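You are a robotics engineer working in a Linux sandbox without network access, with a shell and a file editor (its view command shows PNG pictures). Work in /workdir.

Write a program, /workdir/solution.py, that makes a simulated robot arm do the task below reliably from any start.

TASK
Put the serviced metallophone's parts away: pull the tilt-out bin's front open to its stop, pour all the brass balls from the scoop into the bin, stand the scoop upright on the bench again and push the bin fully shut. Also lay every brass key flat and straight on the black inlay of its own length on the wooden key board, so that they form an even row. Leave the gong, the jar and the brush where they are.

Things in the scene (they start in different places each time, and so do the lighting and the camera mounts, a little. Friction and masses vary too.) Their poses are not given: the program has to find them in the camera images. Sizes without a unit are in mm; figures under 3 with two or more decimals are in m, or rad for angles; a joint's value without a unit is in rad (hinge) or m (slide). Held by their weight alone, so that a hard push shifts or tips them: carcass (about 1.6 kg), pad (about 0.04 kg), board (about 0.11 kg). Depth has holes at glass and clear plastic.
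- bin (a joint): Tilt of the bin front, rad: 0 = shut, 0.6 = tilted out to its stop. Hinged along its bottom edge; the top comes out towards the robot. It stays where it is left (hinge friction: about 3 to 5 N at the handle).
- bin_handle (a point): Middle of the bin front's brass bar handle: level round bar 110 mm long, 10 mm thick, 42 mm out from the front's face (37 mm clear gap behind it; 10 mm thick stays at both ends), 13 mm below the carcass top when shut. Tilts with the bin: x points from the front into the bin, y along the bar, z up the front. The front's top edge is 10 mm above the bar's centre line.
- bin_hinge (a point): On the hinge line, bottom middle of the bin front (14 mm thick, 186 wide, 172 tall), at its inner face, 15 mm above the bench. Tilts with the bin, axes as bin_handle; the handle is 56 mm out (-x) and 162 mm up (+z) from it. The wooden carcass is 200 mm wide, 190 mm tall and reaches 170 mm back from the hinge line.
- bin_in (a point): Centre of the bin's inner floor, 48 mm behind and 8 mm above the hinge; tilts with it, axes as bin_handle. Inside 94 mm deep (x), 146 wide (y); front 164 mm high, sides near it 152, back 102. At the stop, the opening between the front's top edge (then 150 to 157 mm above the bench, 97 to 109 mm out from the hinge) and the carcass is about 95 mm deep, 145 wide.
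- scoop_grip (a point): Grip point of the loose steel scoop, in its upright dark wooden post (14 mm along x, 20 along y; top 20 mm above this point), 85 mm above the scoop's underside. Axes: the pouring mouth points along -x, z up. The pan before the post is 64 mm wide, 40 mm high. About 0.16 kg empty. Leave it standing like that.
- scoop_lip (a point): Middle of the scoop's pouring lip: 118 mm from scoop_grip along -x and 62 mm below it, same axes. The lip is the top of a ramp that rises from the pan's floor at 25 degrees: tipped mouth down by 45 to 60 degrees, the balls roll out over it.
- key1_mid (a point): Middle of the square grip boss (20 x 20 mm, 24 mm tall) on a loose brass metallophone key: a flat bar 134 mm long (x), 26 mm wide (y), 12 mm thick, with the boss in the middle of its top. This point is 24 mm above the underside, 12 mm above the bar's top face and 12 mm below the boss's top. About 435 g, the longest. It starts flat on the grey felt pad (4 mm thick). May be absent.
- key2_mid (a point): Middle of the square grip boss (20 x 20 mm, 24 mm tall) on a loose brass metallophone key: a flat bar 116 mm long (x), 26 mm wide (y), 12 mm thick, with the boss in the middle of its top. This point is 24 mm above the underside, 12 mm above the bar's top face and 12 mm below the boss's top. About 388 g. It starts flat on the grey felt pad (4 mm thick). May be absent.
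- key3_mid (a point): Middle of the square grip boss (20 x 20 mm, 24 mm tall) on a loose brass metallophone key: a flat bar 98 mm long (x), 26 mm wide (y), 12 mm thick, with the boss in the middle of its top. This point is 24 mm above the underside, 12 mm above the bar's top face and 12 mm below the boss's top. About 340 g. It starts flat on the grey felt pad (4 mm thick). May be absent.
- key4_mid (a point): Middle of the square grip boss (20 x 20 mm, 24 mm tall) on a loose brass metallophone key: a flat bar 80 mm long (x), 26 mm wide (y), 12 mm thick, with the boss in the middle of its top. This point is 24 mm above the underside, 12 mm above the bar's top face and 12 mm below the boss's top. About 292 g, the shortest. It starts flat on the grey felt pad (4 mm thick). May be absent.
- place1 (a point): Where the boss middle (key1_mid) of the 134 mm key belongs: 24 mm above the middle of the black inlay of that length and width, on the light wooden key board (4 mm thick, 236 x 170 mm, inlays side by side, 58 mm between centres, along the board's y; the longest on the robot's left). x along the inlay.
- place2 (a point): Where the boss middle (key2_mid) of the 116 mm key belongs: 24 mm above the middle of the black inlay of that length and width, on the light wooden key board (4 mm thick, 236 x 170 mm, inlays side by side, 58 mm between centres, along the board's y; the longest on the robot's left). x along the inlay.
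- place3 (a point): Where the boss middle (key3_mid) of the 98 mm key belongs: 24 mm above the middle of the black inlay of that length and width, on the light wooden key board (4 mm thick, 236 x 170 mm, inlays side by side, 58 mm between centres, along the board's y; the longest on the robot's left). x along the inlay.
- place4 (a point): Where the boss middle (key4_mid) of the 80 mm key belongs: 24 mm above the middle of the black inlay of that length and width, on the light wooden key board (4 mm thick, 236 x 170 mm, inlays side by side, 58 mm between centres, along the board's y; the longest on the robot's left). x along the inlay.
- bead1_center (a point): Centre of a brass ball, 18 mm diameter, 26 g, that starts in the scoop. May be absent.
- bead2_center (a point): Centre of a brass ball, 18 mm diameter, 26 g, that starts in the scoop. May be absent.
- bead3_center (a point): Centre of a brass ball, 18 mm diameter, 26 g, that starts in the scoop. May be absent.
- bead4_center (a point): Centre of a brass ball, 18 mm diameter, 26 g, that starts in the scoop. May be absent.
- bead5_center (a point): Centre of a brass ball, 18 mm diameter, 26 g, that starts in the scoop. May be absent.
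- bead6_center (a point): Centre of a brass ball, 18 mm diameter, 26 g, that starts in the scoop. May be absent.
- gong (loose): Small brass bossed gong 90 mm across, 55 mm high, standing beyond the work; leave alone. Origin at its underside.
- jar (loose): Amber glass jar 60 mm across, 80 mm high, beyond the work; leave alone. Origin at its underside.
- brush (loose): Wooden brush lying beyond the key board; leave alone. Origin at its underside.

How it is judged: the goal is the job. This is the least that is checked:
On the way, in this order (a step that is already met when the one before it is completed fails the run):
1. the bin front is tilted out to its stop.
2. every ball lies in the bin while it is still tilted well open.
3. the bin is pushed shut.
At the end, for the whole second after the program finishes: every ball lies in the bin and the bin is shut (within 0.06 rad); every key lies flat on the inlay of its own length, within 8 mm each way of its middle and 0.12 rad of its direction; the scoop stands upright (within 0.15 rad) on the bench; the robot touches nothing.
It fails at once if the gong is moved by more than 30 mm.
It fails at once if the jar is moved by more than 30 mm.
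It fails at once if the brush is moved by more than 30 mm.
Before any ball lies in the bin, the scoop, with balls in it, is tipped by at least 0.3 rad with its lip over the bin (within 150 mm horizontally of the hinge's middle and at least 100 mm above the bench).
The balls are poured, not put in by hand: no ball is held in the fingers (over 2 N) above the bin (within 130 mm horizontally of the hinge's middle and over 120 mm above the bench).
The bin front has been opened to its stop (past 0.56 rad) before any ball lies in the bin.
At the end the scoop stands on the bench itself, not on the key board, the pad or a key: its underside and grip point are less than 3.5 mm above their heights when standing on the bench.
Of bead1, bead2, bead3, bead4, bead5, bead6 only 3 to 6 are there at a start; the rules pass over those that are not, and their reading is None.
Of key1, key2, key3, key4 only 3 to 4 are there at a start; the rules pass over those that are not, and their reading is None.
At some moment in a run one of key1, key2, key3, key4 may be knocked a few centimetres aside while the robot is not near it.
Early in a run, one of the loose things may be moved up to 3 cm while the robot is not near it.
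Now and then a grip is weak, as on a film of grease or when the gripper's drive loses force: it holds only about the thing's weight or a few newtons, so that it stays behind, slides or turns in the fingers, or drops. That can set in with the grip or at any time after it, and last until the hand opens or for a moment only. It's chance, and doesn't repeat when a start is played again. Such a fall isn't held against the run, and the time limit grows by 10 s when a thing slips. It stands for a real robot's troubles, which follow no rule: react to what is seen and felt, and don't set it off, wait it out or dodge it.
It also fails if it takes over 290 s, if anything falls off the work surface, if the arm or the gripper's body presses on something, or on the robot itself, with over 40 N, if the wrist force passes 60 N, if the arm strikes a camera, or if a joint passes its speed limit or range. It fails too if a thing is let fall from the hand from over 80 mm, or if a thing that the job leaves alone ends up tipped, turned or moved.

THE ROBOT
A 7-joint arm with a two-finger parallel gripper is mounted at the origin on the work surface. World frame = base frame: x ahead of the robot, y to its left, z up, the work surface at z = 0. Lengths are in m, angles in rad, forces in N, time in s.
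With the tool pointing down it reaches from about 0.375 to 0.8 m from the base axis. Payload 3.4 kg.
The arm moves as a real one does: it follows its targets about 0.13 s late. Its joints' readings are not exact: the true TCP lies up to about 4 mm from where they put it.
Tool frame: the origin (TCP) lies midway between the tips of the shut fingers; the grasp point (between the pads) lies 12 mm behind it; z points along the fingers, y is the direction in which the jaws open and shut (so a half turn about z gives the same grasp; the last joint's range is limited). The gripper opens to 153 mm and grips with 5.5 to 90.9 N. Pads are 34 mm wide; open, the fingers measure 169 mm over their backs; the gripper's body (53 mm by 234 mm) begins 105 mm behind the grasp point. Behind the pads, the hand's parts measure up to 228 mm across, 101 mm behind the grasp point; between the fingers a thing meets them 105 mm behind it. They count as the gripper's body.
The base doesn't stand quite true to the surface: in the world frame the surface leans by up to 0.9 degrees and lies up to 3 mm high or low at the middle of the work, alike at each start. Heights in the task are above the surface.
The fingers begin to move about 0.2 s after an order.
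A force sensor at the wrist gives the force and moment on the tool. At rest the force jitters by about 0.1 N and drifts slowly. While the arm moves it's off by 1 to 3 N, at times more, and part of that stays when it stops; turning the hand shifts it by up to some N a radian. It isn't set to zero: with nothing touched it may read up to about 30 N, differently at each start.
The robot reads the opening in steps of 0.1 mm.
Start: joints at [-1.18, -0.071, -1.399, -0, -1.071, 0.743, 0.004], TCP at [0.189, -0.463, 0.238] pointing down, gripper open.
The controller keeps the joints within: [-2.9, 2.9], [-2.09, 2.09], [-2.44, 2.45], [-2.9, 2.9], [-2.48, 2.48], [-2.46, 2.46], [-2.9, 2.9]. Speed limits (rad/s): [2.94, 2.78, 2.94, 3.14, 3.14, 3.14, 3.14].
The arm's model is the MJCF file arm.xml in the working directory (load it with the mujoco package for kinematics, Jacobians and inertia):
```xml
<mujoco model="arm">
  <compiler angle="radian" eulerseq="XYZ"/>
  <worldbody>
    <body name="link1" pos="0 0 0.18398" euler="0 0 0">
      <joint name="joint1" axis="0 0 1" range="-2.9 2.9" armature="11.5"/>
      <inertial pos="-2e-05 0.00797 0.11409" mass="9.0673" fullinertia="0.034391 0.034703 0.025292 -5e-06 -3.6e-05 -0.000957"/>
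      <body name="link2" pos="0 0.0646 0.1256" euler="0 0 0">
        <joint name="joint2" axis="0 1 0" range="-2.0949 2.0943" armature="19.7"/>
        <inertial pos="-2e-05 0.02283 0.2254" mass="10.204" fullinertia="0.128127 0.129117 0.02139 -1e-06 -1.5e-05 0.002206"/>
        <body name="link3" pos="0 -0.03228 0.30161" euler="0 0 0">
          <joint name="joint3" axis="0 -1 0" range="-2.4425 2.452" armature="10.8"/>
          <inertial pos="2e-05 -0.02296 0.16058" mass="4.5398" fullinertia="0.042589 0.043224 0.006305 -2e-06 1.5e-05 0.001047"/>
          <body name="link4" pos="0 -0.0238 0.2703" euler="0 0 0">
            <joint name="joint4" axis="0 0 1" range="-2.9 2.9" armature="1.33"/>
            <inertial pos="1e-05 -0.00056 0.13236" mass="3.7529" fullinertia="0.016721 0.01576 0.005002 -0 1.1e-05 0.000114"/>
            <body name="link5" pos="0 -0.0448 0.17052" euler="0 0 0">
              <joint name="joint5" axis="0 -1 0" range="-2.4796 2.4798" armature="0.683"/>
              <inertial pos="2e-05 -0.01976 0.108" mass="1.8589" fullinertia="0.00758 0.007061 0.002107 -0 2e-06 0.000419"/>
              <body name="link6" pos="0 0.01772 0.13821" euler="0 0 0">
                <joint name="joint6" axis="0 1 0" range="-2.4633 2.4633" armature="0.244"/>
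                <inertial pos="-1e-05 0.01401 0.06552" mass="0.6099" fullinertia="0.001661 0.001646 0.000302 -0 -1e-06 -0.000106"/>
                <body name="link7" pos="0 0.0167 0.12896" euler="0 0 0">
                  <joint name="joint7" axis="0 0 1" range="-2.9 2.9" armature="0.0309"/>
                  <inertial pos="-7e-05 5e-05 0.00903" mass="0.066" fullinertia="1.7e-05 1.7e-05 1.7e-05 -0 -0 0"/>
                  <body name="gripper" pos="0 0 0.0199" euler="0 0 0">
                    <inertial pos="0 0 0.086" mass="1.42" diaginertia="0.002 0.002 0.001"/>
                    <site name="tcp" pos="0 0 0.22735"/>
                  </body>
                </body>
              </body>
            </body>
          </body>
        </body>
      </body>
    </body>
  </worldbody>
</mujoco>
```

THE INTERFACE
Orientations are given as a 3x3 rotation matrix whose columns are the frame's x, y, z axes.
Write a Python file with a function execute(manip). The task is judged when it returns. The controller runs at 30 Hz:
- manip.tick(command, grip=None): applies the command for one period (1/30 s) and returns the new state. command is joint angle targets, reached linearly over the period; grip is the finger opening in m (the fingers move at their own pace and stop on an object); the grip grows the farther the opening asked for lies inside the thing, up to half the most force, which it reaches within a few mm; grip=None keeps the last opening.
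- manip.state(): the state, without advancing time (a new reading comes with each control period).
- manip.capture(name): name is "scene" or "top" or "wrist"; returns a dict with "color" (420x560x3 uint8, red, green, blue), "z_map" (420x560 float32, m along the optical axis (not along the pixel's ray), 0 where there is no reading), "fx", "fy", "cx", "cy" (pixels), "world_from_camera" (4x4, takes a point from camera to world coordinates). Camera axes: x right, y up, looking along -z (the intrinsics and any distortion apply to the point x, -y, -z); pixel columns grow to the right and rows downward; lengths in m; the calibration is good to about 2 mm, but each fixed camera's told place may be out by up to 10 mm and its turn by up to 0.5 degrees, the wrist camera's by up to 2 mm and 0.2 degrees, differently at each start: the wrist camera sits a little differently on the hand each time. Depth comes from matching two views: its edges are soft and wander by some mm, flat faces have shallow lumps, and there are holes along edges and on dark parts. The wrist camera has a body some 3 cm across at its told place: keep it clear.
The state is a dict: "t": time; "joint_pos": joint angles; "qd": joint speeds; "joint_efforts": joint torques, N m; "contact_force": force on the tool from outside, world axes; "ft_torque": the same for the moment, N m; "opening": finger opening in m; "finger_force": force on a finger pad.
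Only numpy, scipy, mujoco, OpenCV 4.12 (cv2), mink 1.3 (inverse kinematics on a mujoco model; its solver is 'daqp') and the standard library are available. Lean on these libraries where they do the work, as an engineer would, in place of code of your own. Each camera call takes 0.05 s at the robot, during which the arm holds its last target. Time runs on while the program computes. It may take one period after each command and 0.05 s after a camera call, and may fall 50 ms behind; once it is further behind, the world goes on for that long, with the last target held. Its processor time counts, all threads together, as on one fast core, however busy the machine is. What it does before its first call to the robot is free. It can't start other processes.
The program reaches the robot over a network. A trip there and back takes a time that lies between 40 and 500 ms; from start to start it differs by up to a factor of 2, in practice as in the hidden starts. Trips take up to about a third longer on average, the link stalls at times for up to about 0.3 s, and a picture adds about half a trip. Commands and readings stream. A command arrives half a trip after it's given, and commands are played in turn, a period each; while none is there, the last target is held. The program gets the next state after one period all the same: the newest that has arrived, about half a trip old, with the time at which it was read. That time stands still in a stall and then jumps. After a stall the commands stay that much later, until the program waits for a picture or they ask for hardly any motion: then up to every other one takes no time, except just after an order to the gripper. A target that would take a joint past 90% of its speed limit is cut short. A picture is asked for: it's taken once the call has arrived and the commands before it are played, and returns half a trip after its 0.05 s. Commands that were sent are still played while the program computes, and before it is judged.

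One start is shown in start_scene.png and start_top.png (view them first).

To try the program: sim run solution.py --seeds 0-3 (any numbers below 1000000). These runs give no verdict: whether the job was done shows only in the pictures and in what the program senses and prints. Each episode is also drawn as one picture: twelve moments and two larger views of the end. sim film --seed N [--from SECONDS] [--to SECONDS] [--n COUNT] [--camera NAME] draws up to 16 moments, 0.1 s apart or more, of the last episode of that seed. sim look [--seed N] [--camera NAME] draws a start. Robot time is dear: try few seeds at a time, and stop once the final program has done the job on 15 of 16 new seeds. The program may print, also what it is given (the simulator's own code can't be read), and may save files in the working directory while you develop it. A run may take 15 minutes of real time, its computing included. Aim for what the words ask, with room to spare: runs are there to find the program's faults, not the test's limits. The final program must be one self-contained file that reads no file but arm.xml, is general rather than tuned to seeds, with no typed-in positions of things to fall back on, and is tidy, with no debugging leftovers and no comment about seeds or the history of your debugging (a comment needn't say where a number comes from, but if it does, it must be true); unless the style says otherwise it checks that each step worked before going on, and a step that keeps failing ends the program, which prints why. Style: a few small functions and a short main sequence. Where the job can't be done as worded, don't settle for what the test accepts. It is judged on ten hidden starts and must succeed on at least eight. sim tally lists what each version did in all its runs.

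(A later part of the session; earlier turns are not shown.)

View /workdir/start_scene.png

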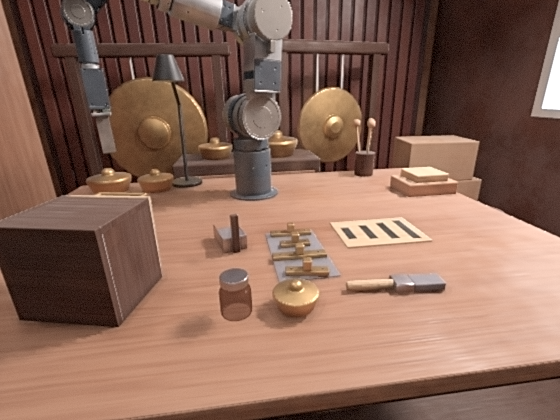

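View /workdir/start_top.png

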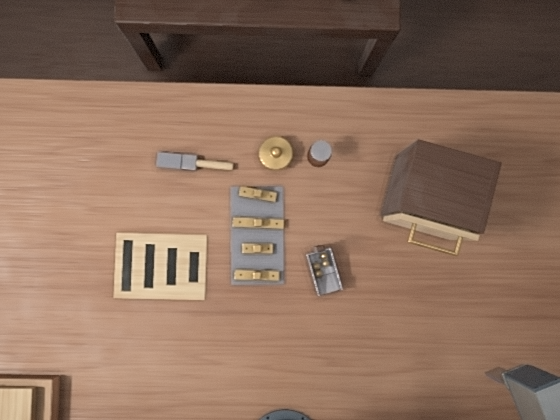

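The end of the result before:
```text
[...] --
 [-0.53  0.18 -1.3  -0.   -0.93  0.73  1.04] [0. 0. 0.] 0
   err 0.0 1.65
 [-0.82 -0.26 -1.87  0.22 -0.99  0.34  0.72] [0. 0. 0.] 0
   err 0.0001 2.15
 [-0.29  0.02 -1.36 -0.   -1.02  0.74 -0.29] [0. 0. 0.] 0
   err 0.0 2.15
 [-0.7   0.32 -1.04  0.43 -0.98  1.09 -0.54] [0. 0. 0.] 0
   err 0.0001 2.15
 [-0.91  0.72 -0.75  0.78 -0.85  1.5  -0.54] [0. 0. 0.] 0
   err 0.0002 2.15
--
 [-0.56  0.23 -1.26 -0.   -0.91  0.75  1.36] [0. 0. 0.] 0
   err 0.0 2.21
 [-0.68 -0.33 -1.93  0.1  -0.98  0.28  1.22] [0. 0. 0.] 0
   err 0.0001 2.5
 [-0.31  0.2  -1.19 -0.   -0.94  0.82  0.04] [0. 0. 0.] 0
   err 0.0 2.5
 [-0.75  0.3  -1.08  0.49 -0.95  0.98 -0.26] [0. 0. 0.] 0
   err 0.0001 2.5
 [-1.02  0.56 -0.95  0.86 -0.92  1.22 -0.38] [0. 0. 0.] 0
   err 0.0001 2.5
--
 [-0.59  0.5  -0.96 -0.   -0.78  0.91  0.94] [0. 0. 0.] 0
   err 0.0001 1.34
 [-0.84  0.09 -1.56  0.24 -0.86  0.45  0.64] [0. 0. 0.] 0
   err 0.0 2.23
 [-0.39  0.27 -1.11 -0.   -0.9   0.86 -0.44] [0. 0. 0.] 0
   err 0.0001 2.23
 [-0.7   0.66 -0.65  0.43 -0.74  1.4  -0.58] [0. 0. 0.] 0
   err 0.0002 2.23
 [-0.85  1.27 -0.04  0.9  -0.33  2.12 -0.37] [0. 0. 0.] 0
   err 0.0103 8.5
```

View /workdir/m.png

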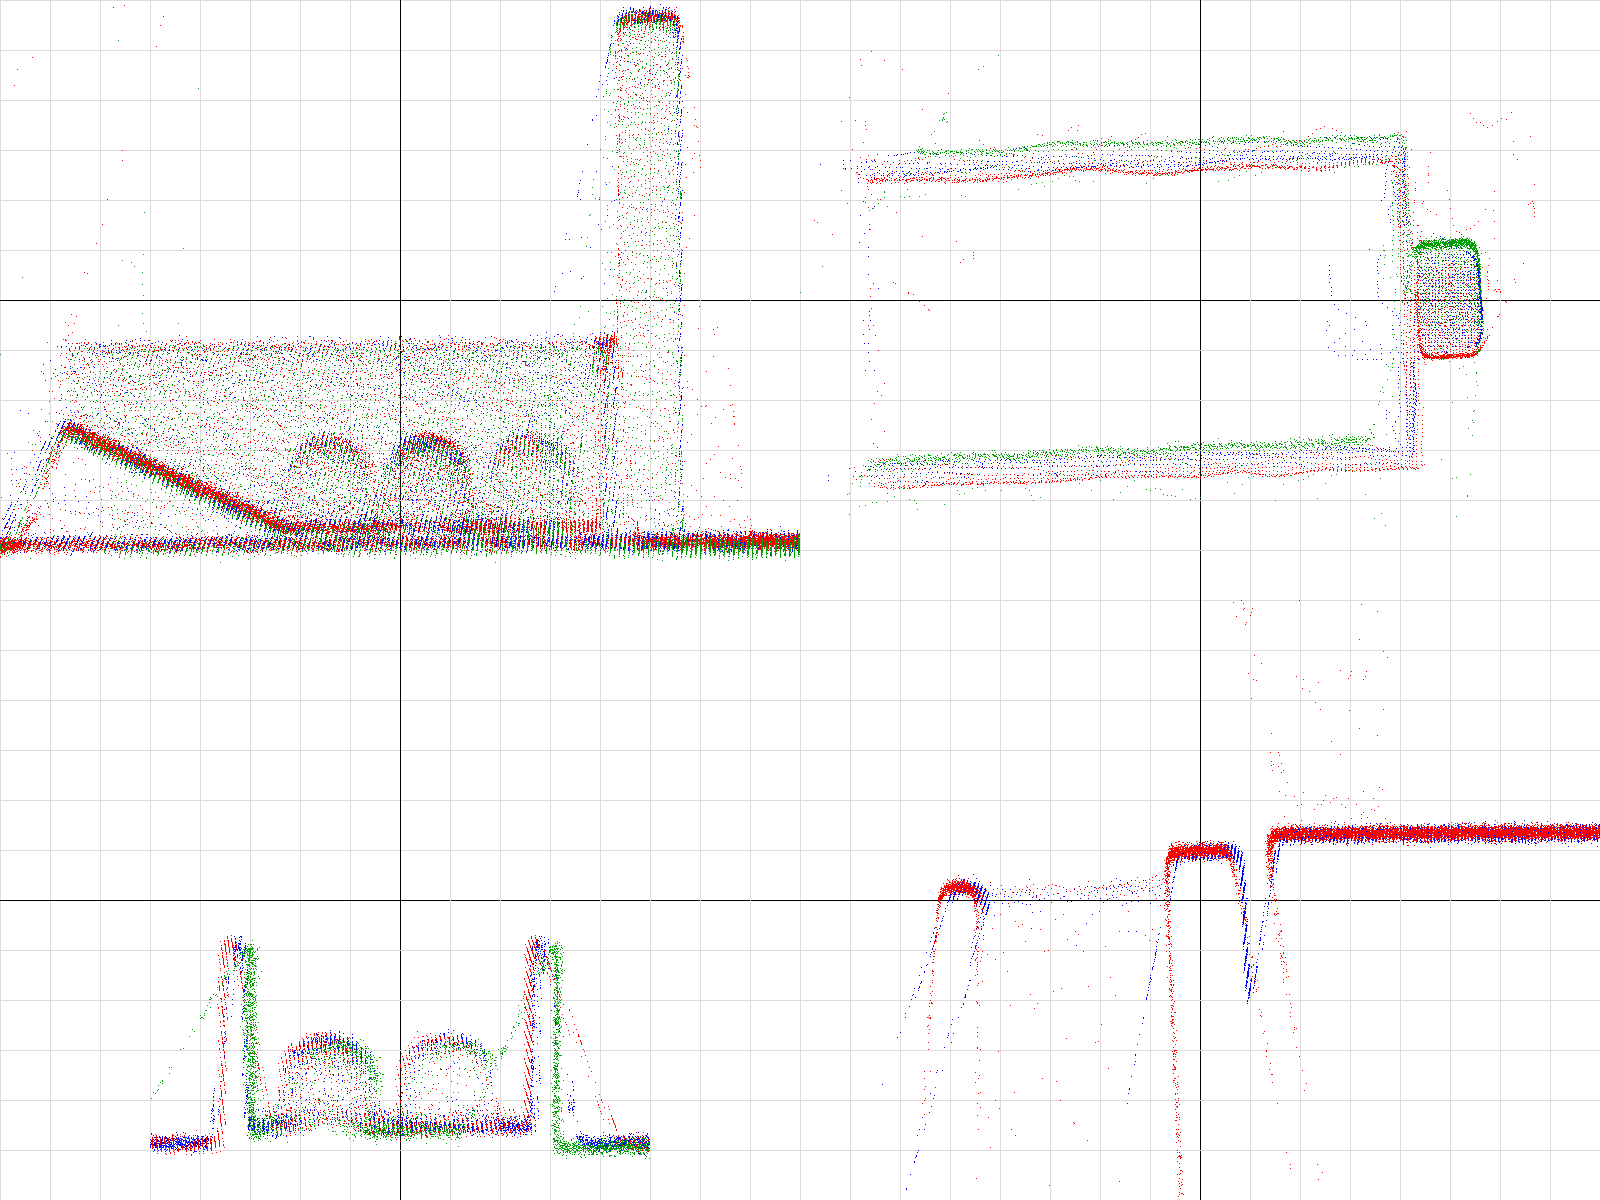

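```bash
cd /workdir; cat > solution.py <<'E'
"""Put the metallophone's parts away: pour the balls into the bin and lay the keys on their inlays.

The top camera finds things roughly; the wrist camera measures each one just before it is handled and
checks the result afterwards. Poses are 4x4 matrices in the world frame; units are m, rad, N and s.
"""
from collections import namedtuple

import cv2
import mink
import mujoco
import numpy as np
from scipy.optimize import least_squares
from scipy.spatial import cKDTree
from scipy.spatial.transform import Rotation

RATE = 30
TRIES = 4
FORCE_GUARD = 25.0


class StepFailed(Exception):
    """A step of the job could not be done."""


# ---------------------------------------------------------------- geometry

def pose(x=0.0, y=0.0, z=0.0, yaw=0.0, pitch=0.0, roll=0.0):
    frame = np.eye(4)
    frame[:3, :3] = Rotation.from_euler("ZYX", [yaw, pitch, roll]).as_matrix()
    frame[:3, 3] = x, y, z
    return frame


def local(frame, points):
    return (points - frame[:3, 3]) @ frame[:3, :3]


def between(a, b):
    return np.linalg.inv(a) @ b


def heading(frame):
    return np.arctan2(frame[1, 0], frame[0, 0])


def nearest_axis(angle, wanted):
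    """The direction along the line at `angle` that is nearer to `wanted`."""
    return wanted + (angle - wanted + np.pi / 2) % np.pi - np.pi / 2


def raised(frame, height):
    return pose(z=height) @ frame


def box_distance(points, half):
    """Signed distance from a box or rectangle centred on the origin."""
    over = np.abs(points) - half
    return np.linalg.norm(np.maximum(over, 0), axis=-1) + np.minimum(over.max(axis=-1), 0)


# Hand pointing down, with the jaws along a thing's y axis or along its x axis.
JAWS_Y = pose(pitch=np.pi)
JAWS_X = pose(yaw=-np.pi / 2) @ JAWS_Y

# Bin frame: the middle of the hinge line, x into the carcass.
CARCASS_HALF = np.array([0.085, 0.100])
CARCASS_TOP = 0.190
HINGE_HEIGHT = 0.015
HANDLE = pose(x=-0.056, z=0.162)
BIN_STOP = 0.6

# Scoop frame: on its underside, below the post; the mouth points along -x.
SCOOP_BOXES = [
    (pose(z=0.0525), (0.007, 0.010, 0.0525)),
    (pose(x=-0.008, z=0.020), (0.001, 0.032, 0.020)),
    (pose(-0.063, 0.031, 0.020), (0.055, 0.001, 0.020)),
    (pose(-0.063, -0.031, 0.020), (0.055, 0.001, 0.020)),
    (pose(x=-0.042, z=0.0015), (0.034, 0.032, 0.0015)),
    (pose(x=-0.097, z=0.012, pitch=np.radians(25)), (0.024, 0.032, 0.001)),
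]
LIP = pose(x=-0.118, z=0.023)
SCOOP_GRASP = pose(z=0.058) @ JAWS_X
BALL_RADIUS = 0.009

# Key and board frames: the middle of the underside, x along the key or the inlays.
KEY_LENGTHS = (0.134, 0.116, 0.098, 0.080)
KEY_GRASP = pose(z=0.016) @ JAWS_X
BOARD_HALF = np.array([0.085, 0.118])
BOARD_TOP = 0.004
INLAY_PITCH = 0.058

Key = namedtuple("Key", "frame length")
Bin = namedtuple("Bin", "frame angle")


def inlay(board, length):
    return board @ pose(y=(1.5 - KEY_LENGTHS.index(length)) * INLAY_PITCH, z=BOARD_TOP)


def scoop_distance(points):
    return np.min([box_distance(local(frame, points), half) for frame, half in SCOOP_BOXES], axis=0)


# ---------------------------------------------------------------- seeing

def point_image(shot, hand=None):
    """World point of each pixel; NaN at holes, on depth jumps and above the fingertips of `hand`."""
    depth = cv2.medianBlur(shot["z_map"], 3)
    v, u = np.indices(depth.shape)
    rays = np.dstack([(u - shot["cx"]) / shot["fx"], (shot["cy"] - v) / shot["fy"], -np.ones(depth.shape)])
    camera = shot["world_from_camera"]
    points = (rays * depth[..., None]) @ camera[:3, :3].T + camera[:3, 3]
    bad = (depth == 0) | (cv2.morphologyEx(depth, cv2.MORPH_GRADIENT, np.ones((3, 3))) > 0.04 * depth)
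    if hand is not None:
        bad |= local(hand, points)[..., 2] < 0.005
    points[bad] = np.nan
    return points


def fit_bench(points, tolerance):
    """Frame of the lowest large plane near z = 0."""
    low = points[::4, ::4][np.abs(points[::4, ::4, 2]) < 0.03]
    if len(low) < 200:
        raise StepFailed("the bench is not in view")
    design = np.c_[low[:, :2], np.ones(len(low))]
    picks = np.random.default_rng(0).integers(len(low), size=(100, 3))
    planes = (np.linalg.pinv(design[picks]) @ low[picks, 2:])[..., 0]
    above = low[:, 2] - planes @ design.T
    plane = planes[np.argmax((np.abs(above) < tolerance).sum(1) - 3 * (above < -2 * tolerance).sum(1))]
    for _ in range(3):
        near = np.abs(low[:, 2] - design @ plane) < tolerance
        plane = np.linalg.lstsq(design[near], low[near, 2], rcond=None)[0]
    return pose(z=plane[2], pitch=-plane[0], roll=plane[1])


class View:
    """A picture as points in the frame of the bench, so that z is the height above it."""

    def __init__(self, shot, hand=None):
        self.camera = shot["world_from_camera"]
        self.grey = cv2.cvtColor(shot["color"], cv2.COLOR_RGB2GRAY)
        self.world = point_image(shot, hand)
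        self.bench = fit_bench(self.world, 0.003 * self.camera[2, 3])
        self.points = local(self.bench, self.world)
        self.height = self.points[..., 2]

    def band(self, low, high):
        """Mask of the pixels between two heights, within the arm's reach in front of it."""
        x, y = self.points[..., 0], self.points[..., 1]
        return (self.height > low) & (self.height < high) & (x > 0.25) & (np.hypot(x, y) < 0.95)

    def blobs(self, mask, least):
        """Points of each connected patch of at least `least` pixels, the largest first."""
        _, labels, stats, _ = cv2.connectedComponentsWithStats(mask.astype(np.uint8), connectivity=4)
        areas = stats[:, cv2.CC_STAT_AREA]
        return [self.points[labels == i] for i in np.argsort(-areas) if i and areas[i] >= least]

    def fit_rectangle(self, mask, guess, half):
        """Pose on the bench of a rectangle fitted to the outline of `mask`."""
        solid = cv2.morphologyEx(mask.astype(np.uint8), cv2.MORPH_CLOSE, np.ones((3, 3)))
        solid = cv2.morphologyEx(solid, cv2.MORPH_OPEN, np.ones((3, 3)))
        edge = self.points[mask & (solid > cv2.erode(solid, np.ones((3, 3))))]
        guess = between(self.bench, guess)
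        fit = [*guess[:2, 3], heading(guess)]

        def misfit(p):
            return box_distance(local(pose(p[0], p[1], yaw=p[2]), edge)[:, :2], half)

        for scale in (0.012, 0.004, 0.001):
            edge = edge[np.abs(misfit(fit)) < 4 * scale]
            if len(edge) < 100:
                raise StepFailed("an outline is not where it was expected")
            fit = least_squares(misfit, fit, loss="cauchy", f_scale=scale, x_scale=[1, 1, 10]).x
        return self.bench @ pose(fit[0], fit[1], yaw=fit[2])


def bounds(points):
    """Centre, length, width and long direction of the smallest rectangle around points."""
    centre, (a, b), degrees = cv2.minAreaRect(points[:, :2].astype(np.float32))
    return np.array(centre), max(a, b), min(a, b), np.radians(degrees + (0 if a >= b else 90))


def spot_bin(top):
    """Rough bin frame: the large flat top at the carcass's height, its front towards the robot."""
    for blob in top.blobs(top.band(CARCASS_TOP - 0.007, CARCASS_TOP + 0.01), 1000):
        centre, length, width, angle = bounds(blob)
        if 0.15 < width and length < 0.25:
            outward = np.arctan2(centre[1], centre[0]) / 2
            yaw = outward + nearest_axis(2 * (angle - outward), 0) / 2
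            return top.bench @ pose(*centre, yaw=yaw) @ pose(x=-CARCASS_HALF[0], z=HINGE_HEIGHT)
    raise StepFailed("the bin is not to be seen")


def measure_bin(view, guess):
    """The hinge from the outline of the carcass's top; the tilt from the handle and the front's top edge."""
    middle = guess @ pose(x=CARCASS_HALF[0], z=-HINGE_HEIGHT)
    level = np.median(view.height[view.band(CARCASS_TOP - 0.008, CARCASS_TOP + 0.008)])
    middle = view.fit_rectangle(view.band(level - 0.0018, level + 0.004), middle, CARCASS_HALF - 0.001)
    frame = middle @ pose(x=-CARCASS_HALF[0], z=level - CARCASS_TOP + HINGE_HEIGHT)
    points = local(frame, view.world[view.height > 0.1])
    points = points[(np.abs(points[:, 1]) < 0.04) & (points[:, 0] < 0)]

    def support(angle):
        tilted = local(pose(pitch=-angle), points)[:, ::2]
        bar = np.linalg.norm(tilted - HANDLE[:3:2, 3], axis=1) - 0.005
        edge = box_distance(tilted - (-0.007, 0.162), (0.007, 0.010))
        return sum(np.sqrt(np.exp(-(gap / 0.002) ** 2).sum()) for gap in (bar, edge))

    return Bin(frame, max(np.arange(-0.03, BIN_STOP + 0.06, 0.005), key=support))


def spot_scoop(view):
    """Rough frame of the standing scoop, from the top of its post and the side where the pan is."""
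    for blob in view.blobs(view.band(0.088, 0.25), 6):
        centre, length, _, _ = bounds(blob)
        if length < 0.045 and abs(np.percentile(blob[:, 2], 80) - 0.105) < 0.008:
            pan = view.points[view.band(0.012, 0.045)]
            pan = pan[np.linalg.norm(pan[:, :2] - centre, axis=1) < 0.125]
            frames = [pose(*centre, yaw=yaw) for yaw in np.arange(-np.pi, np.pi, 0.05)]
            support = [np.sum(scoop_distance(local(frame, pan[::1 + len(pan) // 500])) < 0.004) for frame in frames]
            return view.bench @ frames[np.argmax(support)]
    return None


def measure_scoop(world, guess):
    """The scoop's full pose fitted to the points near `guess`, or None if it is not there."""
    points = local(guess, world[::2, ::2].reshape(-1, 3))
    points = points[box_distance(points - (-0.055, 0, 0.06), (0.08, 0.047, 0.055)) < 0]
    if len(points) < 200:
        return None
    points = points[::1 + len(points) // 1200]

    def misfit(p):
        return scoop_distance(local(pose(*p), points))

    fit = np.zeros(6)
    for scale in (0.003, 0.001):
        fit = least_squares(misfit, fit, loss="cauchy", f_scale=scale, x_scale=[1, 1, 1, 15, 15, 15], max_nfev=15).x
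    return guess @ pose(*fit) if np.mean(np.abs(misfit(fit)) < 0.002) > 0.45 else None


def find_balls(world, frame, centre, half):
    """Ball centres within a box in `frame`: on a ball, all the surface normals meet at one point."""
    smooth = cv2.blur(world, (1, 1))
    normals = np.cross(np.gradient(smooth, axis=1), np.gradient(smooth, axis=0))
    inside = (box_distance(local(frame, world) - centre, half) < BALL_RADIUS) & np.isfinite(normals[..., 0])
    return inside


def spot_board(top):
    """Rough board frame from the row of dark inlays."""
    around = cv2.morphologyEx(top.grey, cv2.MORPH_CLOSE, np.ones((17, 17)))
    stripes = [bounds(blob) for blob in top.blobs(top.band(-0.005, 0.011) & (top.grey < 0.6 * around), 100)]
    centres = np.array([centre for centre, length, width, _ in stripes if 0.06 < length < 0.15 and width < 0.04])
    for a in centres:
        for b in centres:
            row = np.linspace(a, b, 4)
            if b[1] - a[1] > 2 * INLAY_PITCH and cKDTree(centres).query(row)[0].max() < 0.008:
                return top.bench @ pose(*row.mean(0), yaw=np.arctan2(a[0] - b[0], b[1] - a[1]))
    raise StepFailed("the key board is not to be seen")


def measure_board(view, guess):
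    return view.fit_rectangle(view.band(BOARD_TOP / 2, 0.2), guess, BOARD_HALF)


def find_keys(view):
    """Every key lying flat: a square boss with a bar 24 mm below its top, reaching equally far both ways."""
    keys = []
    for boss in view.blobs(view.band(0.029, 0.07), 15):
        level = np.percentile(boss[:, 2], 70)
        centre, length, width, _ = bounds(boss[boss[:, 2] > level - 0.006])
        if length > 0.032 or width < 0.01:
            continue
        bar = view.points[view.band(level - 0.030, level - 0.017)][:, :2] - centre
        bar = bar[(np.linalg.norm(bar, axis=1) > 0.018) & (np.linalg.norm(bar, axis=1) < 0.08)]

        def along(yaw):
            return bar @ pose(yaw=yaw)[:2, :2]

        def support(yaw):
            x, y = along(yaw).T
            return min(np.sum((np.abs(y) < 0.012) & (side * x > 0) & (side * x < 0.038)) for side in (1, -1))

        yaw = max(np.arange(0, np.pi, 0.04), key=support)
        if support(yaw) < len(boss) / 4:
            continue
        x, y = along(yaw).T
        ends = [np.sort(np.r_[0.018, side * x[(np.abs(y) < 0.008) & (side * x > 0.018)]]) for side in (1, -1)]
        reach = [end[np.argmax(np.diff(np.r_[end, np.inf]) > 0.004)] for end in ends]
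        span = sum(reach) if abs(reach[0] - reach[1]) < 0.01 else 2 * min(reach)
        length = min(KEY_LENGTHS, key=lambda known: abs(known - span))
        for _ in range(3):
            face = bar[box_distance(along(yaw), (length / 2, 0.013)) < 0.003]
            axis = np.linalg.svd(face - face.mean(0), full_matrices=False)[2][0]
            yaw = np.arctan2(axis[1], axis[0])
        if abs(span - length) < 0.012:
            frame = pose(*centre, level - 0.036, nearest_axis(yaw, 0.75 * np.pi))
            keys.append(Key(view.bench @ frame, length))
    return keys
E
cat > t1.py <<'E'
import pickle,glob,time
from solution import *
np.set_printoptions(precision=4,suppress=True)
def f(T): return None if T is None else (T[:3,3].round(4).tolist(),Rotation.from_matrix(T[:3,:3]).as_euler('ZYX').round(3).tolist())
for fn in sorted(glob.glob('data/p1*')):
    o=pickle.load(open(fn,'rb'));t=time.time();top=View(o['top']);print(fn,f(top.bench),time.time()-t)
    V={n:View(o[n],o[n]['T']) for n in o if n!='top'}
    print([f(v.bench) for v in V.values()])
    b=spot_bin(top);print('bin',f(b))
    for n in('bin','bin2'):
        t=time.time();B=measure_bin(V[n],b);print('   ',f(B.frame),B.angle,time.time()-t)
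    t=time.time();s=spot_scoop(top);print('scoop',f(s),time.time()-t)
    for n in('scoop','scoop2'):
        t=time.time();s=spot_scoop(V[n]);print('   ',f(s),f(measure_scoop(V[n].world,s)),time.time()-t)
    b=spot_board(top);print('board',f(b),f(measure_board(V['board'],b)))
    for v in(top,V['pad'],V['pad2']):
        t=time.time();print('keys');[print('   ',k.length,f(k.frame)) for k in find_keys(v)];print(time.time()-t)
E
python t1.py
```

```text
data/p1_48243.pkl ([0.0, 0.0, -0.0025], [-0.0, 0.002, 0.003]) 0.17371511459350586
[([0.0, 0.0, -0.0013], [0.0, -0.006, -0.001]), ([0.0, 0.0, -0.0008], [0.0, -0.005, -0.002]), ([0.0, 0.0, -0.0009], [0.0, -0.005, 0.001]), ([0.0, 0.0, -0.0016], [0.0, -0.006, -0.0]), ([0.0, 0.0, -0.0011], [0.0, -0.003, 0.002]), ([0.0, 0.0, -0.0009], [0.0, -0.003, 0.002]), ([0.0, 0.0, -0.0016], [0.0, -0.001, 0.002])]
bin ([0.5538, -0.3017, 0.0106], [-0.019, 0.002, 0.003])
    ([0.5663, -0.3132, 0.018], [-0.006, -0.006, -0.001]) 0.04000000000000001 0.0980069637298584
    ([0.5641, -0.3138, 0.0182], [-0.006, -0.005, -0.002]) 0.03500000000000002 0.1106879711151123
scoop ([0.5462, -0.0727, -0.0037], [0.058, 0.002, 0.003]) 0.07423734664916992
    ([0.5611, -0.0844, 0.0017], [0.058, -0.005, 0.0]) ([0.5606, -0.0857, 0.0087], [0.042, -0.046, -0.036]) 0.26309847831726074
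    ([0.5606, -0.0873, 0.0015], [0.008, -0.006, -0.0]) ([0.5574, -0.087, 0.0016], [0.036, 0.038, -0.012]) 0.2795088291168213
board ([0.4619, 0.3522, -0.0023], [0.03, 0.002, 0.003]) ([0.4693, 0.3439, -0.0006], [0.035, -0.001, 0.002])
keys
    0.116 ([0.5772, 0.0883, -0.0006], [1.571, -0.003, 0.002])
    0.08 ([0.5051, 0.0973, -0.002], [1.423, -0.003, 0.002])
    0.134 ([0.6477, 0.0883, -0.0014], [1.634, -0.003, 0.002])
    0.098 ([0.4309, 0.0933, -0.0005], [1.658, -0.003, 0.002])
0.0408930778503418
keys
    0.134 ([0.6549, 0.0781, 0.0054], [1.588, -0.002, -0.003])
    0.08 ([0.5148, 0.0857, 0.0049], [1.449, -0.002, -0.003])
    0.116 ([0.5876, 0.0771, 0.0049], [1.576, -0.002, -0.003])
    0.098 ([0.443, 0.0833, 0.0043], [1.644, -0.001, -0.003])
0.05129408836364746
keys
    0.116 ([0.5873, 0.0771, 0.005], [1.578, -0.002, -0.003])
    0.08 ([0.514, 0.0851, 0.0049], [1.45, -0.002, -0.003])
    0.098 ([0.4425, 0.0827, 0.0046], [1.638, -0.002, -0.003])
0.04925894737243652
data/p1_49736.pkl ([0.0, 0.0, 0.0046], [0.0, -0.004, -0.003]) 0.048621177673339844
[([0.0, 0.0, -0.0018], [0.0, -0.007, -0.004]), ([0.0, 0.0, -0.0012], [0.0, -0.008, -0.002]), ([0.0, 0.0, -0.0012], [-0.0, -0.006, -0.002]), ([0.0, 0.0, -0.0001], [0.0, -0.003, -0.001]), ([0.0, 0.0, -0.0008], [0.0, -0.004, -0.001]), ([0.0, 0.0, -0.0009], [0.0, -0.004, -0.001]), ([0.0, 0.0, -0.0008], [-0.0, -0.002, -0.0])]
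bin ([0.5606, -0.3316, 0.0231], [-0.274, -0.005, -0.002])
    ([0.5568, -0.3332, 0.0183], [-0.265, -0.008, -0.002]) 0.07500000000000002 0.08229494094848633
    ([0.5565, -0.3324, 0.0185], [-0.264, -0.008, 0.0]) 0.07000000000000002 0.1084282398223877
scoop ([0.5903, -0.117, 0.0075], [-0.092, -0.005, -0.003]) 0.043334007263183594
    ([0.5871, -0.1185, 0.0024], [-0.142, -0.006, -0.001]) ([0.5775, -0.1161, 0.0099], [-0.126, -0.003, 0.003]) 0.16355085372924805
    ([0.5857, -0.118, 0.002], [-0.142, -0.003, -0.001]) ([0.5786, -0.1177, 0.0101], [-0.128, -0.015, -0.014]) 0.18600106239318848
board ([0.5411, 0.3406, 0.0057], [0.037, -0.004, -0.003]) ([0.5308, 0.343, -0.0001], [0.04, -0.001, -0.0])
keys
    0.098 ([0.4406, 0.0849, 0.0084], [1.721, 0.004, -0.004])
    0.134 ([0.509, 0.0884, 0.0104], [1.716, 0.004, -0.004])
    0.08 ([0.6476, 0.0953, 0.0106], [1.62, 0.004, -0.004])
    0.116 ([0.5793, 0.0826, 0.0088], [1.668, 0.004, -0.004])
0.038034677505493164
keys
    0.08 ([0.6413, 0.0967, 0.0058], [1.567, 0.001, -0.004])
    0.116 ([0.5706, 0.0835, 0.0055], [1.624, 0.001, -0.004])
    0.134 ([0.5036, 0.0869, 0.0051], [1.752, 0.001, -0.004])
    0.098 ([0.4329, 0.0863, 0.0049], [1.702, 0.001, -0.004])
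0.05108499526977539
keys
    0.116 ([0.57, 0.0826, 0.0053], [1.626, 0.001, -0.004])
    0.134 ([0.5027, 0.0868, 0.0049], [1.745, 0.001, -0.004])
    0.098 ([0.4326, 0.0856, 0.0047], [1.7, 0.001, -0.004])
    0.08 ([0.6361, 0.0957, 0.0056], [1.566, 0.001, -0.004])
0.0655984878540039
data/p1_50993.pkl ([0.0, 0.0, 0.0077], [0.0, 0.001, -0.01]) 0.04534721374511719
[([0.0, 0.0, 0.0005], [0.0, -0.006, -0.0]), ([0.0, 0.0, 0.0012], [0.0, -0.004, -0.002]), ([0.0, 0.0, 0.0005], [-0.0, -0.005, 0.001]), ([0.0, 0.0, -0.0008], [0.0, -0.007, -0.0]), ([0.0, 0.0, 0.0003], [0.0, -0.003, 0.002]), ([0.0, 0.0, 0.0003], [0.0, -0.003, 0.002]), ([0.0, 0.0, -0.0005], [0.0, -0.001, 0.003])]
bin ([0.5318, -0.3553, 0.0259], [-0.122, -0.0, -0.01])
    ([0.5465, -0.3479, 0.0189], [-0.118, -0.006, 0.0]) 0.010000000000000009 0.11414575576782227
    ([0.5451, -0.3467, 0.0191], [-0.116, -0.004, -0.001]) 0.010000000000000009 0.12761592864990234
scoop ([0.5556, -0.0986, 0.0082], [0.158, 0.003, -0.01]) 0.07194876670837402
    ([0.5621, -0.0919, 0.0031], [0.158, -0.005, 0.001]) ([0.5624, -0.0926, 0.0128], [0.141, -0.082, -0.017]) 0.2586634159088135
    ([0.56, -0.0938, 0.0029], [0.158, -0.006, -0.001]) ([0.5482, -0.096, 0.0032], [0.144, 0.073, -0.017]) 0.33812880516052246
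board ([0.4907, 0.3199, 0.004], [0.105, 0.002, -0.01]) ([0.491, 0.332, 0.0008], [0.11, -0.001, 0.003])
keys
    0.134 ([0.4309, 0.0724, 0.009], [1.612, 0.01, 0.001])
    0.116 ([0.4962, 0.0791, 0.0087], [1.704, 0.01, 0.002])
    0.098 ([0.6344, 0.0786, 0.0084], [1.549, 0.01, 0.001])
0.059578895568847656
keys
    0.098 ([0.6385, 0.0895, 0.0065], [1.568, -0.002, -0.003])
    0.116 ([0.5001, 0.0921, 0.0061], [1.71, -0.002, -0.003])
    0.134 ([0.4313, 0.0829, 0.0058], [1.672, -0.002, -0.003])
0.07789230346679688
keys
    0.116 ([0.5007, 0.0915, 0.0059], [1.709, -0.002, -0.003])
    0.098 ([0.6341, 0.088, 0.0063], [1.565, -0.002, -0.003])
    0.134 ([0.4317, 0.0816, 0.0055], [1.667, -0.002, -0.003])
0.07804369926452637
```

```bash
cd /workdir; python - <<'E'
s=open('solution.py').read()
a=s.index('def measure_scoop');b=s.index('def spot_board')
s=s[:a]+'''def measure_scoop(world, guess, free):
    """The scoop's pose fitted near `guess` over the `free` arguments of pose(); None if it is not there."""
    points = local(guess, world[::2, ::2].reshape(-1, 3))
    near = box_distance(points - (-0.055, 0, 0.06), (0.075, 0.045, 0.055)) < 0
    among_balls = box_distance(points - (-0.045, 0, 0.01), (0.034, 0.027, 0.02)) < 0
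    points = points[near & ~among_balls]
    if len(points) < 150:
        return None
    points = points[::1 + len(points) // 1000]

    def misfit(p):
        return scoop_distance(local(pose(**dict(zip(free, p))), points))

    fit = np.zeros(3)
    for scale in (0.003, 0.001):
        fit = least_squares(misfit, fit, loss="cauchy", f_scale=scale, x_scale=[1, 1, 15], max_nfev=15).x
    print("   inl", len(points), np.mean(np.abs(misfit(fit)) < 0.002))
    return guess @ pose(**dict(zip(free, fit))) if np.mean(np.abs(misfit(fit)) < 0.002) > 0.5 else None


def find_balls(world, frame, centre, half):
    """Centres of the balls within a box in `frame`: on a ball, all surface normals meet at one point."""
    smooth = cv2.GaussianBlur(world, (3, 3), 0)
    normals = np.cross(np.gradient(smooth, axis=0), np.gradient(smooth, axis=1))
    inside = (box_distance(local(frame, smooth) - centre, half) < BALL_RADIUS) & np.isfinite(normals[..., 0])
    areas = np.linalg.norm(normals[inside], axis=1)
    votes = smooth[inside] - BALL_RADIUS * normals[inside] / areas[:, None]
    support = np.array([areas[near].sum() for near in cKDTree(votes).query_ball_point(votes, 0.0025)])
    balls = []
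    for i in np.argsort(-support)[:np.sum(support > 40e-6)]:
        if all(np.linalg.norm(votes[i] - ball) > 1.5 * BALL_RADIUS for ball in balls):
            balls.append(votes[i]); print(round(support[i]*1e6), end=' ')
    return balls


'''+s[b:]
open('solution.py','w').write(s)
E
cat > t2.py <<'E'
exec(open('t1.py').read().split('for fn')[0])
for fn in sorted(glob.glob('data/p1*')):
    o=pickle.load(open(fn,'rb'))
    for n in('scoop','scoop2'):
        V=View(o[n],o[n]['T'])
        t=time.time();s=spot_scoop(V);s=measure_scoop(V.world,s,('x','y','yaw'));print('   ',f(s),time.time()-t)
        print(f(between(s,measure_scoop(V.world,s@pose(y=.004,z=.008,roll=.1),('y','z','roll')))))
        t=time.time();print(len(find_balls(V.world,s,(-.06,0,.02),(.06,.03,.02))),time.time()-t)
        t=time.time();print(len(find_balls(V.world,s,(-.06,0,.02),(.3,.3,.01))),time.time()-t)
E
python t2.py
```

```text
   inl 578 0.9757785467128027
    ([0.5619, -0.0848, 0.0017], [0.038, -0.005, 0.001]) 0.11386227607727051
   inl 833 0.9807923169267707
([0.0, 0.0001, 0.0002], [-0.0, 0.0, -0.0])
435 428 378 191 54 41 40 40 8 0.20881366729736328
435 428 378 191 126 114 98 95 92 87 84 84 83 77 69 65 64 63 63 63 61 61 61 59 57 57 55 55 55 54 54 54 53 53 53 52 51 50 50 50 48 47 47 46 46 46 46 46 46 46 46 45 44 44 44 44 44 44 43 43 43 42 42 41 40 40 40 67 0.8596906661987305
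   inl 932 0.9796137339055794
    ([0.5635, -0.0862, 0.0016], [0.047, -0.006, -0.001]) 0.1351485252380371
   inl 707 0.983026874115983
([0.0, 0.0005, 0.0002], [0.0, 0.0, 0.003])
451 416 388 290 48 46 6 0.2355353832244873
451 416 388 290 123 108 106 81 72 68 67 64 62 62 54 53 51 50 48 48 48 47 47 46 45 44 44 43 43 42 42 42 42 41 41 40 36 0.46587705612182617
   inl 604 0.9850993377483444
    ([0.5894, -0.1181, 0.0024], [-0.13, -0.006, -0.001]) 0.12177753448486328
   inl 914 0.9879649890590809
([-0.0, 0.0003, 0.0001], [-0.0, 0.0, 0.007])
466 458 438 411 370 337 41 41 40 9 0.14944863319396973
466 458 438 411 370 337 120 116 109 86 82 78 75 74 74 73 70 69 67 66 62 61 61 60 59 57 57 57 56 56 55 55 54 51 51 51 50 50 50 50 49 49 49 48 48 46 45 45 45 44 43 43 43 43 42 42 41 41 41 41 40 40 40 40 40 40 40 67 0.936861515045166
   inl 823 0.9647630619684082
    ([0.5883, -0.1185, 0.002], [-0.125, -0.003, -0.001]) 0.09152674674987793
   inl 604 0.9718543046357616
([0.0, -0.0002, 0.0001], [-0.0, 0.0, -0.008])
475 427 398 395 368 346 45 44 42 9 0.19553136825561523
475 427 398 395 368 346 113 104 98 89 68 66 66 65 59 59 58 56 53 52 52 50 50 47 46 46 45 44 43 42 42 42 41 41 34 0.3394596576690674
   inl 574 0.9843205574912892
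    ([0.5633, -0.0918, 0.0031], [0.142, -0.005, 0.001]) 0.10146355628967285
   inl 823 0.9890643985419199
([0.0, -0.0002, 0.0], [-0.0, 0.0, -0.006])
469 453 441 188 121 48 47 46 41 40 10 0.6730918884277344
469 453 441 188 121 106 92 92 91 88 73 72 68 66 64 60 60 59 59 57 56 55 55 54 54 53 52 52 52 51 51 51 51 50 49 49 49 48 48 47 47 46 45 45 45 45 44 44 44 43 43 42 42 42 42 42 41 41 41 41 40 40 40 63 0.5337402820587158
   inl 878 0.9886104783599089
    ([0.5622, -0.0932, 0.0029], [0.151, -0.006, -0.001]) 0.15065455436706543
   inl 642 0.9922118380062306
([0.0, 0.0001, 0.0001], [0.0, 0.0, -0.003])
448 426 412 401 348 45 41 7 0.19173026084899902
448 426 412 401 348 109 90 90 82 70 61 61 59 52 51 50 49 48 47 47 47 45 45 45 43 42 42 42 41 41 41 40 40 33 0.33379411697387695
```

```bash
cd /workdir; python - <<'E'
s=open('solution.py').read()
s=s.replace('''    print("   inl", len(points), np.mean(np.abs(misfit(fit)) < 0.002))\n''','').replace("; print(round(support[i]*1e6), end=' ')","").replace('40e-6','140e-6')
s=s.replace("centre, length, width, _ = bounds(boss[boss[:, 2] > level - 0.006])","centre, length, width, _ = bounds(boss[boss[:, 2] > level - 0.004])")
s+='''

# ---------------------------------------------------------------- moving

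class Robot:
    """Streams tool poses to the arm, and reads its force sensor, gripper and cameras."""

    def __init__(self, manip):
        self.manip = manip
        self.state = manip.state()
        model = mujoco.MjModel.from_xml_path("arm.xml")
        self.arm = mink.Configuration(model, np.array(self.state["joint_pos"]))
        self.reach = mink.FrameTask("tcp", "site", position_cost=1.0, orientation_cost=0.3)
        self.posture = mink.PostureTask(model, 2e-3 * np.array([0, 1, 1, 1, 1, 1, 0]))
        self.posture.set_target(self.arm.q)
        self.limits = [mink.ConfigurationLimit(model), mink.VelocityLimit(model, {f"joint{i}": 0.7 for i in range(1, 8)})]
        self.target = self.arm.get_transform_frame_to_world("tcp", "site").as_matrix()
        self.sensed = mink.Configuration(model)

    @property
    def hand(self):
        self.sensed.update(np.array(self.state["joint_pos"]))
        return self.sensed.get_transform_frame_to_world("tcp", "site").as_matrix()

    @property
    def force(self):
        return np.array(self.state["contact_force"])

    def step(self, target, grip=None):
        self.target = target
        self.reach.set_target(mink.SE3.from_matrix(target))
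        for _ in range(3):
            speeds = mink.solve_ik(self.arm, [self.reach, self.posture], 1 / RATE, "daqp", 1e-5, limits=self.limits)
            self.arm.integrate_inplace(speeds, 1 / RATE)
        self.state = self.manip.tick(self.arm.q, grip)

    def wait(self, seconds):
        for _ in range(round(seconds * RATE)):
            self.step(self.target)

    def follow(self, path, seconds, until=None):
        """Run along path(0..1). Stops early and returns True once until(change of force) holds."""
        rest = self.force
        for u in np.linspace(0, 1, int(seconds * RATE) + 2)[1:]:
            self.step(path(u))
            if until and until(self.force - rest):
                return True
            if np.linalg.norm(self.force - rest) > FORCE_GUARD:
                self.step(path(max(0, u - 0.4 / seconds)))
                self.wait(0.5)
                raise StepFailed("the hand ran into something")
        return False

    def move(self, goal, speed=0.25, until=None):
        start = self.target
        shift = goal[:3, 3] - start[:3, 3]
        turn = Rotation.from_matrix(goal[:3, :3] @ start[:3, :3].T).as_rotvec()

        def path(u):
            frame = start.copy()
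            frame[:3, 3] += ease(u) * shift
            frame[:3, :3] = Rotation.from_rotvec(ease(u) * turn).as_matrix() @ start[:3, :3]
            return frame

        seconds = max(0.3 + np.linalg.norm(shift) / speed, np.linalg.norm(turn) / 0.9)
        return self.follow(path, seconds, until)

    def travel(self, goal):
        """Go to `goal` by way of the higher of the two heights."""
        climb = goal[2, 3] - self.target[2, 3]
        if abs(climb) > 0.01:
            self.move(raised(self.target, climb) if climb > 0 else raised(goal, -climb))
        self.move(goal)

    def grip(self, opening):
        """Order an opening and return the one at which the fingers come to rest."""
        self.step(self.target, opening)
        self.wait(0.4)
        for _ in range(20):
            before = self.state["opening"]
            self.wait(0.15)
            if abs(self.state["opening"] - before) < 0.0003:
                break
        return self.state["opening"]

    def look(self, frame, height):
        """Wrist view of `frame` from above, between the open fingers."""
        self.step(self.target, WIDE_OPEN)
        self.travel(frame @ pose(z=height) @ JAWS_X @ pose(x=0.025))
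        self.wait(0.4)
        return View(self.manip.capture("wrist"), self.hand)

    def overview(self):
        return View(self.manip.capture("top"))

    def take(self, grasp, width, squeeze=0.01):
        """Come down on a thing `width` across and grip it; whether it is between the fingers."""
        self.step(self.target, width + 0.022)
        self.travel(raised(grasp, 0.06))
        self.grip(width + 0.022)
        self.move(grasp, speed=0.06, until=lambda force: force[2] > 8)
        self.wait(0.4)
        return abs(self.grip(width - squeeze) - width) < 0.004

    def set_down(self, goal):
        """Lower slowly towards `goal`, and a little past it, until the load is felt to rest."""
        start = self.target
        drop = start[2, 3] - goal[2, 3] + 0.004
        self.wait(0.3)
        if self.follow(lambda u: raised(start, -drop * u), drop / 0.01, until=lambda force: force[2] > 4):
            self.step(raised(self.target, 0.002))

    def release(self, width, rise):
        self.grip(width + 0.02)
        self.move(raised(self.target, rise), speed=0.15)


def ease(u):
    return u ** 3 * (10 - 15 * u + 6 * u * u)


# ---------------------------------------------------------------- the bin

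def inspect_bin(robot, frame):
    view = robot.look(frame @ pose(x=-0.04), 0.32)
    return measure_bin(view, frame), view


def handle_grasp(frame, angle):
    """The hand leans out by half the bin's tilt, the round bar turning between the pads."""
    return frame @ pose(pitch=-angle) @ HANDLE @ pose(pitch=angle / 2) @ pose(z=-0.012) @ JAWS_X


def swing_bin(robot, frame, goal):
    """Swing the front by its handle until it is felt and then seen to be at the `goal` end of its travel."""
    for attempt in range(TRIES + 1):
        (frame, angle), _ = inspect_bin(robot, frame)
        print("bin", frame[:3, 3], heading(frame), angle)
        if abs(angle - goal) < 0.018:
            return frame
        if attempt == TRIES:
            raise StepFailed(f"the bin front stays at {angle:.2f} rad instead of {goal:.2f}")
        if robot.take(handle_grasp(frame, angle), 0.010, squeeze=0.002):
            way = np.sign(goal - angle)
            near = goal - way * min(0.05, abs(goal - angle))
            robot.follow(lambda u: handle_grasp(frame, angle + ease(u) * (near - angle)), 0.3 + 5 * abs(near - angle))
            robot.wait(0.2)
            ahead = handle_grasp(frame, goal + way * 0.01)[:3, 3] - handle_grasp(frame, goal)[:3, 3]
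            ahead /= np.linalg.norm(ahead)
            robot.follow(lambda u: handle_grasp(frame, near + u * (goal + way * 0.03 - near)), 1.6,
                         until=lambda force: force @ ahead < -4)
        robot.release(0.010, 0.05)


# ---------------------------------------------------------------- the balls

def balls_in_scoop(world, scoop):
    return len(find_balls(world, scoop, (-0.063, 0, 0.02), (0.055, 0.03, 0.02)))


def balls_in_bin(view, found):
    return len(find_balls(view.world, found.frame @ pose(pitch=-found.angle), (0.048, 0, 0.04), (0.047, 0.073, 0.035)))


def inspect_scoop(robot, guess):
    view = robot.look(guess @ pose(x=-0.04), 0.16)
    rough = spot_scoop(view)
    scoop = None if rough is None else measure_scoop(view.world, rough, ("x", "y", "yaw"))
    if scoop is None:
        raise StepFailed("the scoop is not standing on the bench")
    return scoop, balls_in_scoop(view.world, scoop)


def held_scoop(robot):
    """The hand's pose in the frame of the scoop it holds, and the number of balls in it."""
    robot.wait(0.2)
    world = point_image(robot.manip.capture("wrist"), robot.hand)
    scoop = measure_scoop(world, robot.hand @ np.linalg.inv(SCOOP_GRASP), ("y", "z", "roll"))
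    if scoop is None or robot.state["opening"] < 0.01:
        return None, 0
    grasp = between(scoop, robot.hand)
    print("held", between(SCOOP_GRASP, grasp)[:3, 3], Rotation.from_matrix(between(SCOOP_GRASP, grasp)[:3, :3]).as_rotvec(), balls_in_scoop(world, scoop))
    return grasp, balls_in_scoop(world, scoop)


def pouring(frame, tip):
    """Scoop pose with the lip over the near side of the open bin, its mouth along the bin's width."""
    lip = pose(-0.05, 0.03, 0.185 - 0.025 * min(tip / 0.45, 1), yaw=np.pi / 2, pitch=-tip)
    return frame @ lip @ np.linalg.inv(LIP)


def pour(robot, frame, scoop):
    if robot.take(scoop @ SCOOP_GRASP, 0.014):
        robot.move(raised(robot.target, 0.02), speed=0.05)
        grasp, _ = held_scoop(robot)
        if grasp is not None:
            robot.travel(pouring(frame, 0) @ grasp)
            held_scoop(robot)
            robot.follow(lambda u: pouring(frame, 0.9 * ease(u)) @ grasp, 4.0)
            robot.wait(0.5)
            held_scoop(robot)
            robot.follow(lambda u: pouring(frame, 0.9 * ease(1 - u)) @ grasp, 1.5)
            robot.travel(raised(scoop @ grasp, 0.012))
            robot.set_down(scoop @ grasp)
    robot.release(0.014, 0.09)


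def empty_scoop(robot, frame, scoop):
    scoop, total = inspect_scoop(robot, scoop)
    print("scoop", scoop[:3, 3], heading(scoop), total)
    for _ in range(TRIES):
        pour(robot, frame, scoop)
        scoop, left = inspect_scoop(robot, scoop)
        print("scoop", scoop[:3, 3], heading(scoop), left)
        if not left:
            found, view = inspect_bin(robot, frame)
            print("in bin", balls_in_bin(view, found), total)
            return
    raise StepFailed("balls remain in the scoop")


# ---------------------------------------------------------------- the keys

def miss(key, board):
    """How far a key is from its inlay: along it, across it, in height and in direction."""
    error = between(inlay(board, key.length), key.frame)
    return np.r_[error[:3, 3], nearest_axis(heading(error), 0)]


def seated(key, board):
    return np.all(np.abs(miss(key, board)) < (0.004, 0.004, 0.002, 0.05))


def survey_keys(robot, board):
    """The board measured afresh, and every key: by the wrist camera on the board, by the top one elsewhere."""
    view = robot.look(board @ pose(yaw=np.pi / 2), 0.19)
    board = measure_board(view, board)
    keys = {key.length: key for key in find_keys(robot.overview())}
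    keys.update({key.length: key for key in find_keys(view)
                 if box_distance(local(board, key.frame[:3, 3])[:2], BOARD_HALF) < 0})
    return board, list(keys.values())


def move_key(robot, rough, board):
    close = [key for key in find_keys(robot.look(rough.frame, 0.13))
             if np.linalg.norm(key.frame[:2, 3] - rough.frame[:2, 3]) < 0.025]
    if not close:
        return
    key = close[0]
    print("key", key.length, key.frame[:3, 3], heading(key.frame))
    goal = inlay(board, key.length) @ pose(yaw=np.pi) @ KEY_GRASP
    if robot.take(key.frame @ KEY_GRASP, 0.020):
        def dropped(_):
            return robot.state["opening"] < 0.016

        if not (robot.move(raised(robot.target, 0.046), speed=0.1, until=dropped)
                or robot.move(raised(goal, 0.046), speed=0.2, until=dropped)
                or robot.move(raised(goal, 0.012), speed=0.1, until=dropped)):
            robot.set_down(goal)
    robot.release(0.020, 0.05)


def lay_keys(robot, board, count):
    for _ in range(count + 2 * TRIES):
        board, keys = survey_keys(robot, board)
        print("board", board[:3, 3], heading(board), [(k.length, miss(k, board)) for k in keys if seated(k, board) or abs(miss(k, board)[1]) < .05])
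        loose = [key for key in keys if not seated(key, board)]
        if loose:
            move_key(robot, max(loose, key=lambda key: key.length), board)
        elif len(keys) >= count:
            return
    raise StepFailed("not every key lies on its inlay")


def execute(manip):
    robot = Robot(manip)
    try:
        top = robot.overview()
        frame, scoop, board, count = spot_bin(top), spot_scoop(top), spot_board(top), len(find_keys(top))
        frame = swing_bin(robot, frame, BIN_STOP)
        empty_scoop(robot, frame, scoop)
        swing_bin(robot, frame, 0.0)
        lay_keys(robot, board, count)
        print("done")
    except StepFailed as reason:
        print("stopped:", reason)
'''
s=s.replace("FORCE_GUARD = 25.0\n","FORCE_GUARD = 25.0\nWIDE_OPEN = 0.153\n")
open('solution.py','w').write(s)
E
cat > wrap.py <<'E'

import pickle as _pk, sys as _sys, traceback as _tb
np.set_printoptions(precision=4,suppress=True,linewidth=200)
_execute=execute
class _Spy:
    def __init__(s,m): s.m=m; s.log=[]; s.shots=[]
    def state(s): return s.m.state()
    def who(s):
        f=_sys._getframe(2); n=[]
        while f and f.f_code.co_name!='execute': n.append(f.f_code.co_name); f=f.f_back
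        return '/'.join(n[::-1])
    def tick(s,q,grip=None):
        st=s.m.tick(q,grip); s.log.append(dict(st,cmd=np.array(q),grip=grip,who=s.who())); return st
    def capture(s,n):
        c=s.m.capture(n); st=s.m.state(); s.shots.append(dict(c,name=n,t=st['t'],q=st['joint_pos'],who=s.who())); return c
def execute(manip):
    s=_Spy(manip)
    try: _execute(s)
    except Exception: print(_tb.format_exc())
    tag='%05d'%int(abs(s.shots[0]['world_from_camera'][0,3])*1e5); print('tag',tag)
    _pk.dump((s.log,s.shots),open('data/r_%s.pkl'%tag,'wb'))
E
cat > dev.sh <<'E'
cat ${2:-solution.py} wrap.py > dev.py; sim run dev.py --seeds $1
E
sh dev.sh 1
```

```text
seed 1: ran (154.93 s, 5.27 s of it while the program computed)
  peaks (forces smoothed over 0.04 s; joint_speed as a share of its limit): {'wrist_N': 31.86, 'joint_speed': 0.57}
  printed:
    bin [ 0.5676 -0.3142  0.018 ] -0.003771405846677597 0.03500000000000002
    bin [ 0.5689 -0.3146  0.018 ] -0.001351722276268345 0.6000000000000001
    scoop [ 0.5628 -0.0865  0.0017] 0.03716186380663612 4
    held [0.0006 0.     0.0013] [ 0.     -0.0027  0.    ] 4
    held [0.0008 0.     0.0015] [-0.      0.0036  0.    ] 4
    held [ 0.0005 -0.      0.0014] [-0.     -0.0008 -0.    ] 0
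    scoop [ 0.5667 -0.0855  0.0017] 0.04776981376801872 0
    in bin 4 4
    bin [ 0.5689 -0.315   0.0179] 0.0014520391571913698 0.6000000000000001
    bin [ 0.5776 -0.315   0.018 ] 0.004880773203547761 0.015000000000000013
    board [ 0.4694  0.3442 -0.0007] 0.03427884167186998 []
    key 0.134 [0.6583 0.0767 0.0049] 1.6097053536816015
    board [ 0.4691  0.344  -0.0007] 0.03378088617067697 [(0.134, array([0.0008, 0.001 , 0.0001, 0.0024]))]
    key 0.116 [0.5877 0.0768 0.0049] 1.5793566023477856
    board [ 0.4693  0.344  -0.0007] 0.03286099524400573 [(0.134, array([0.0004, 0.0012, 0.0002, 0.0014]))]
    key 0.116 [0.5859 0.0792 0.0048] 1.5792264125328992
    board [ 0.4693  0.344  -0.0007] 0.035739370911002245 [(0.134, array([0.0014, 0.0014, 0.0002, 0.0025])), (0.116, array([0.0001, 0.0023, 0.0002, 0.0013]))]
    key 0.098 [0.4028 0.154  0.0007] 1.5522383856663624
    board [ 0.4695  0.344  -0.0007] 0.034259412388144256 [(0.116, array([-0.0001,  0.0018,  0.0003,  0.0028])), (0.134, array([0.001 , 0.0012, 0.0002, 0.0006]))]
    key 0.08 [0.5143 0.0861 0.005 ] 1.4374194391285253
    board [ 0.4693  0.344  -0.0007] 0.0364617308379705 [(0.08, array([ 0.0004,  0.0024,  0.0001, -0.0049])), (0.134, array([ 0.001 ,  0.0007,  0.0002, -0.0009])), (0.116, array([0.0001, 0.0019, 0.0001, 0.0016]))]
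    key 0.098 [0.4026 0.1559 0.0007] 1.5489098098828473
    board [ 0.469   0.344  -0.0007] 0.03357248539877506 [(0.08, array([0.0011, 0.0025, 0.    , 0.0008])), (0.134, array([0.0008, 0.001 , 0.0003, 0.0033])), (0.098, array([ 0.0006,  0.0024, -0.    , -0.    ])), (0.116, array([0.001 , 0.0021, 0.0002, 0.0068]))]
    done
    tag 48243
seed 1 drawn, picture: /workdir/pics/film_5_1.png
1 run
```

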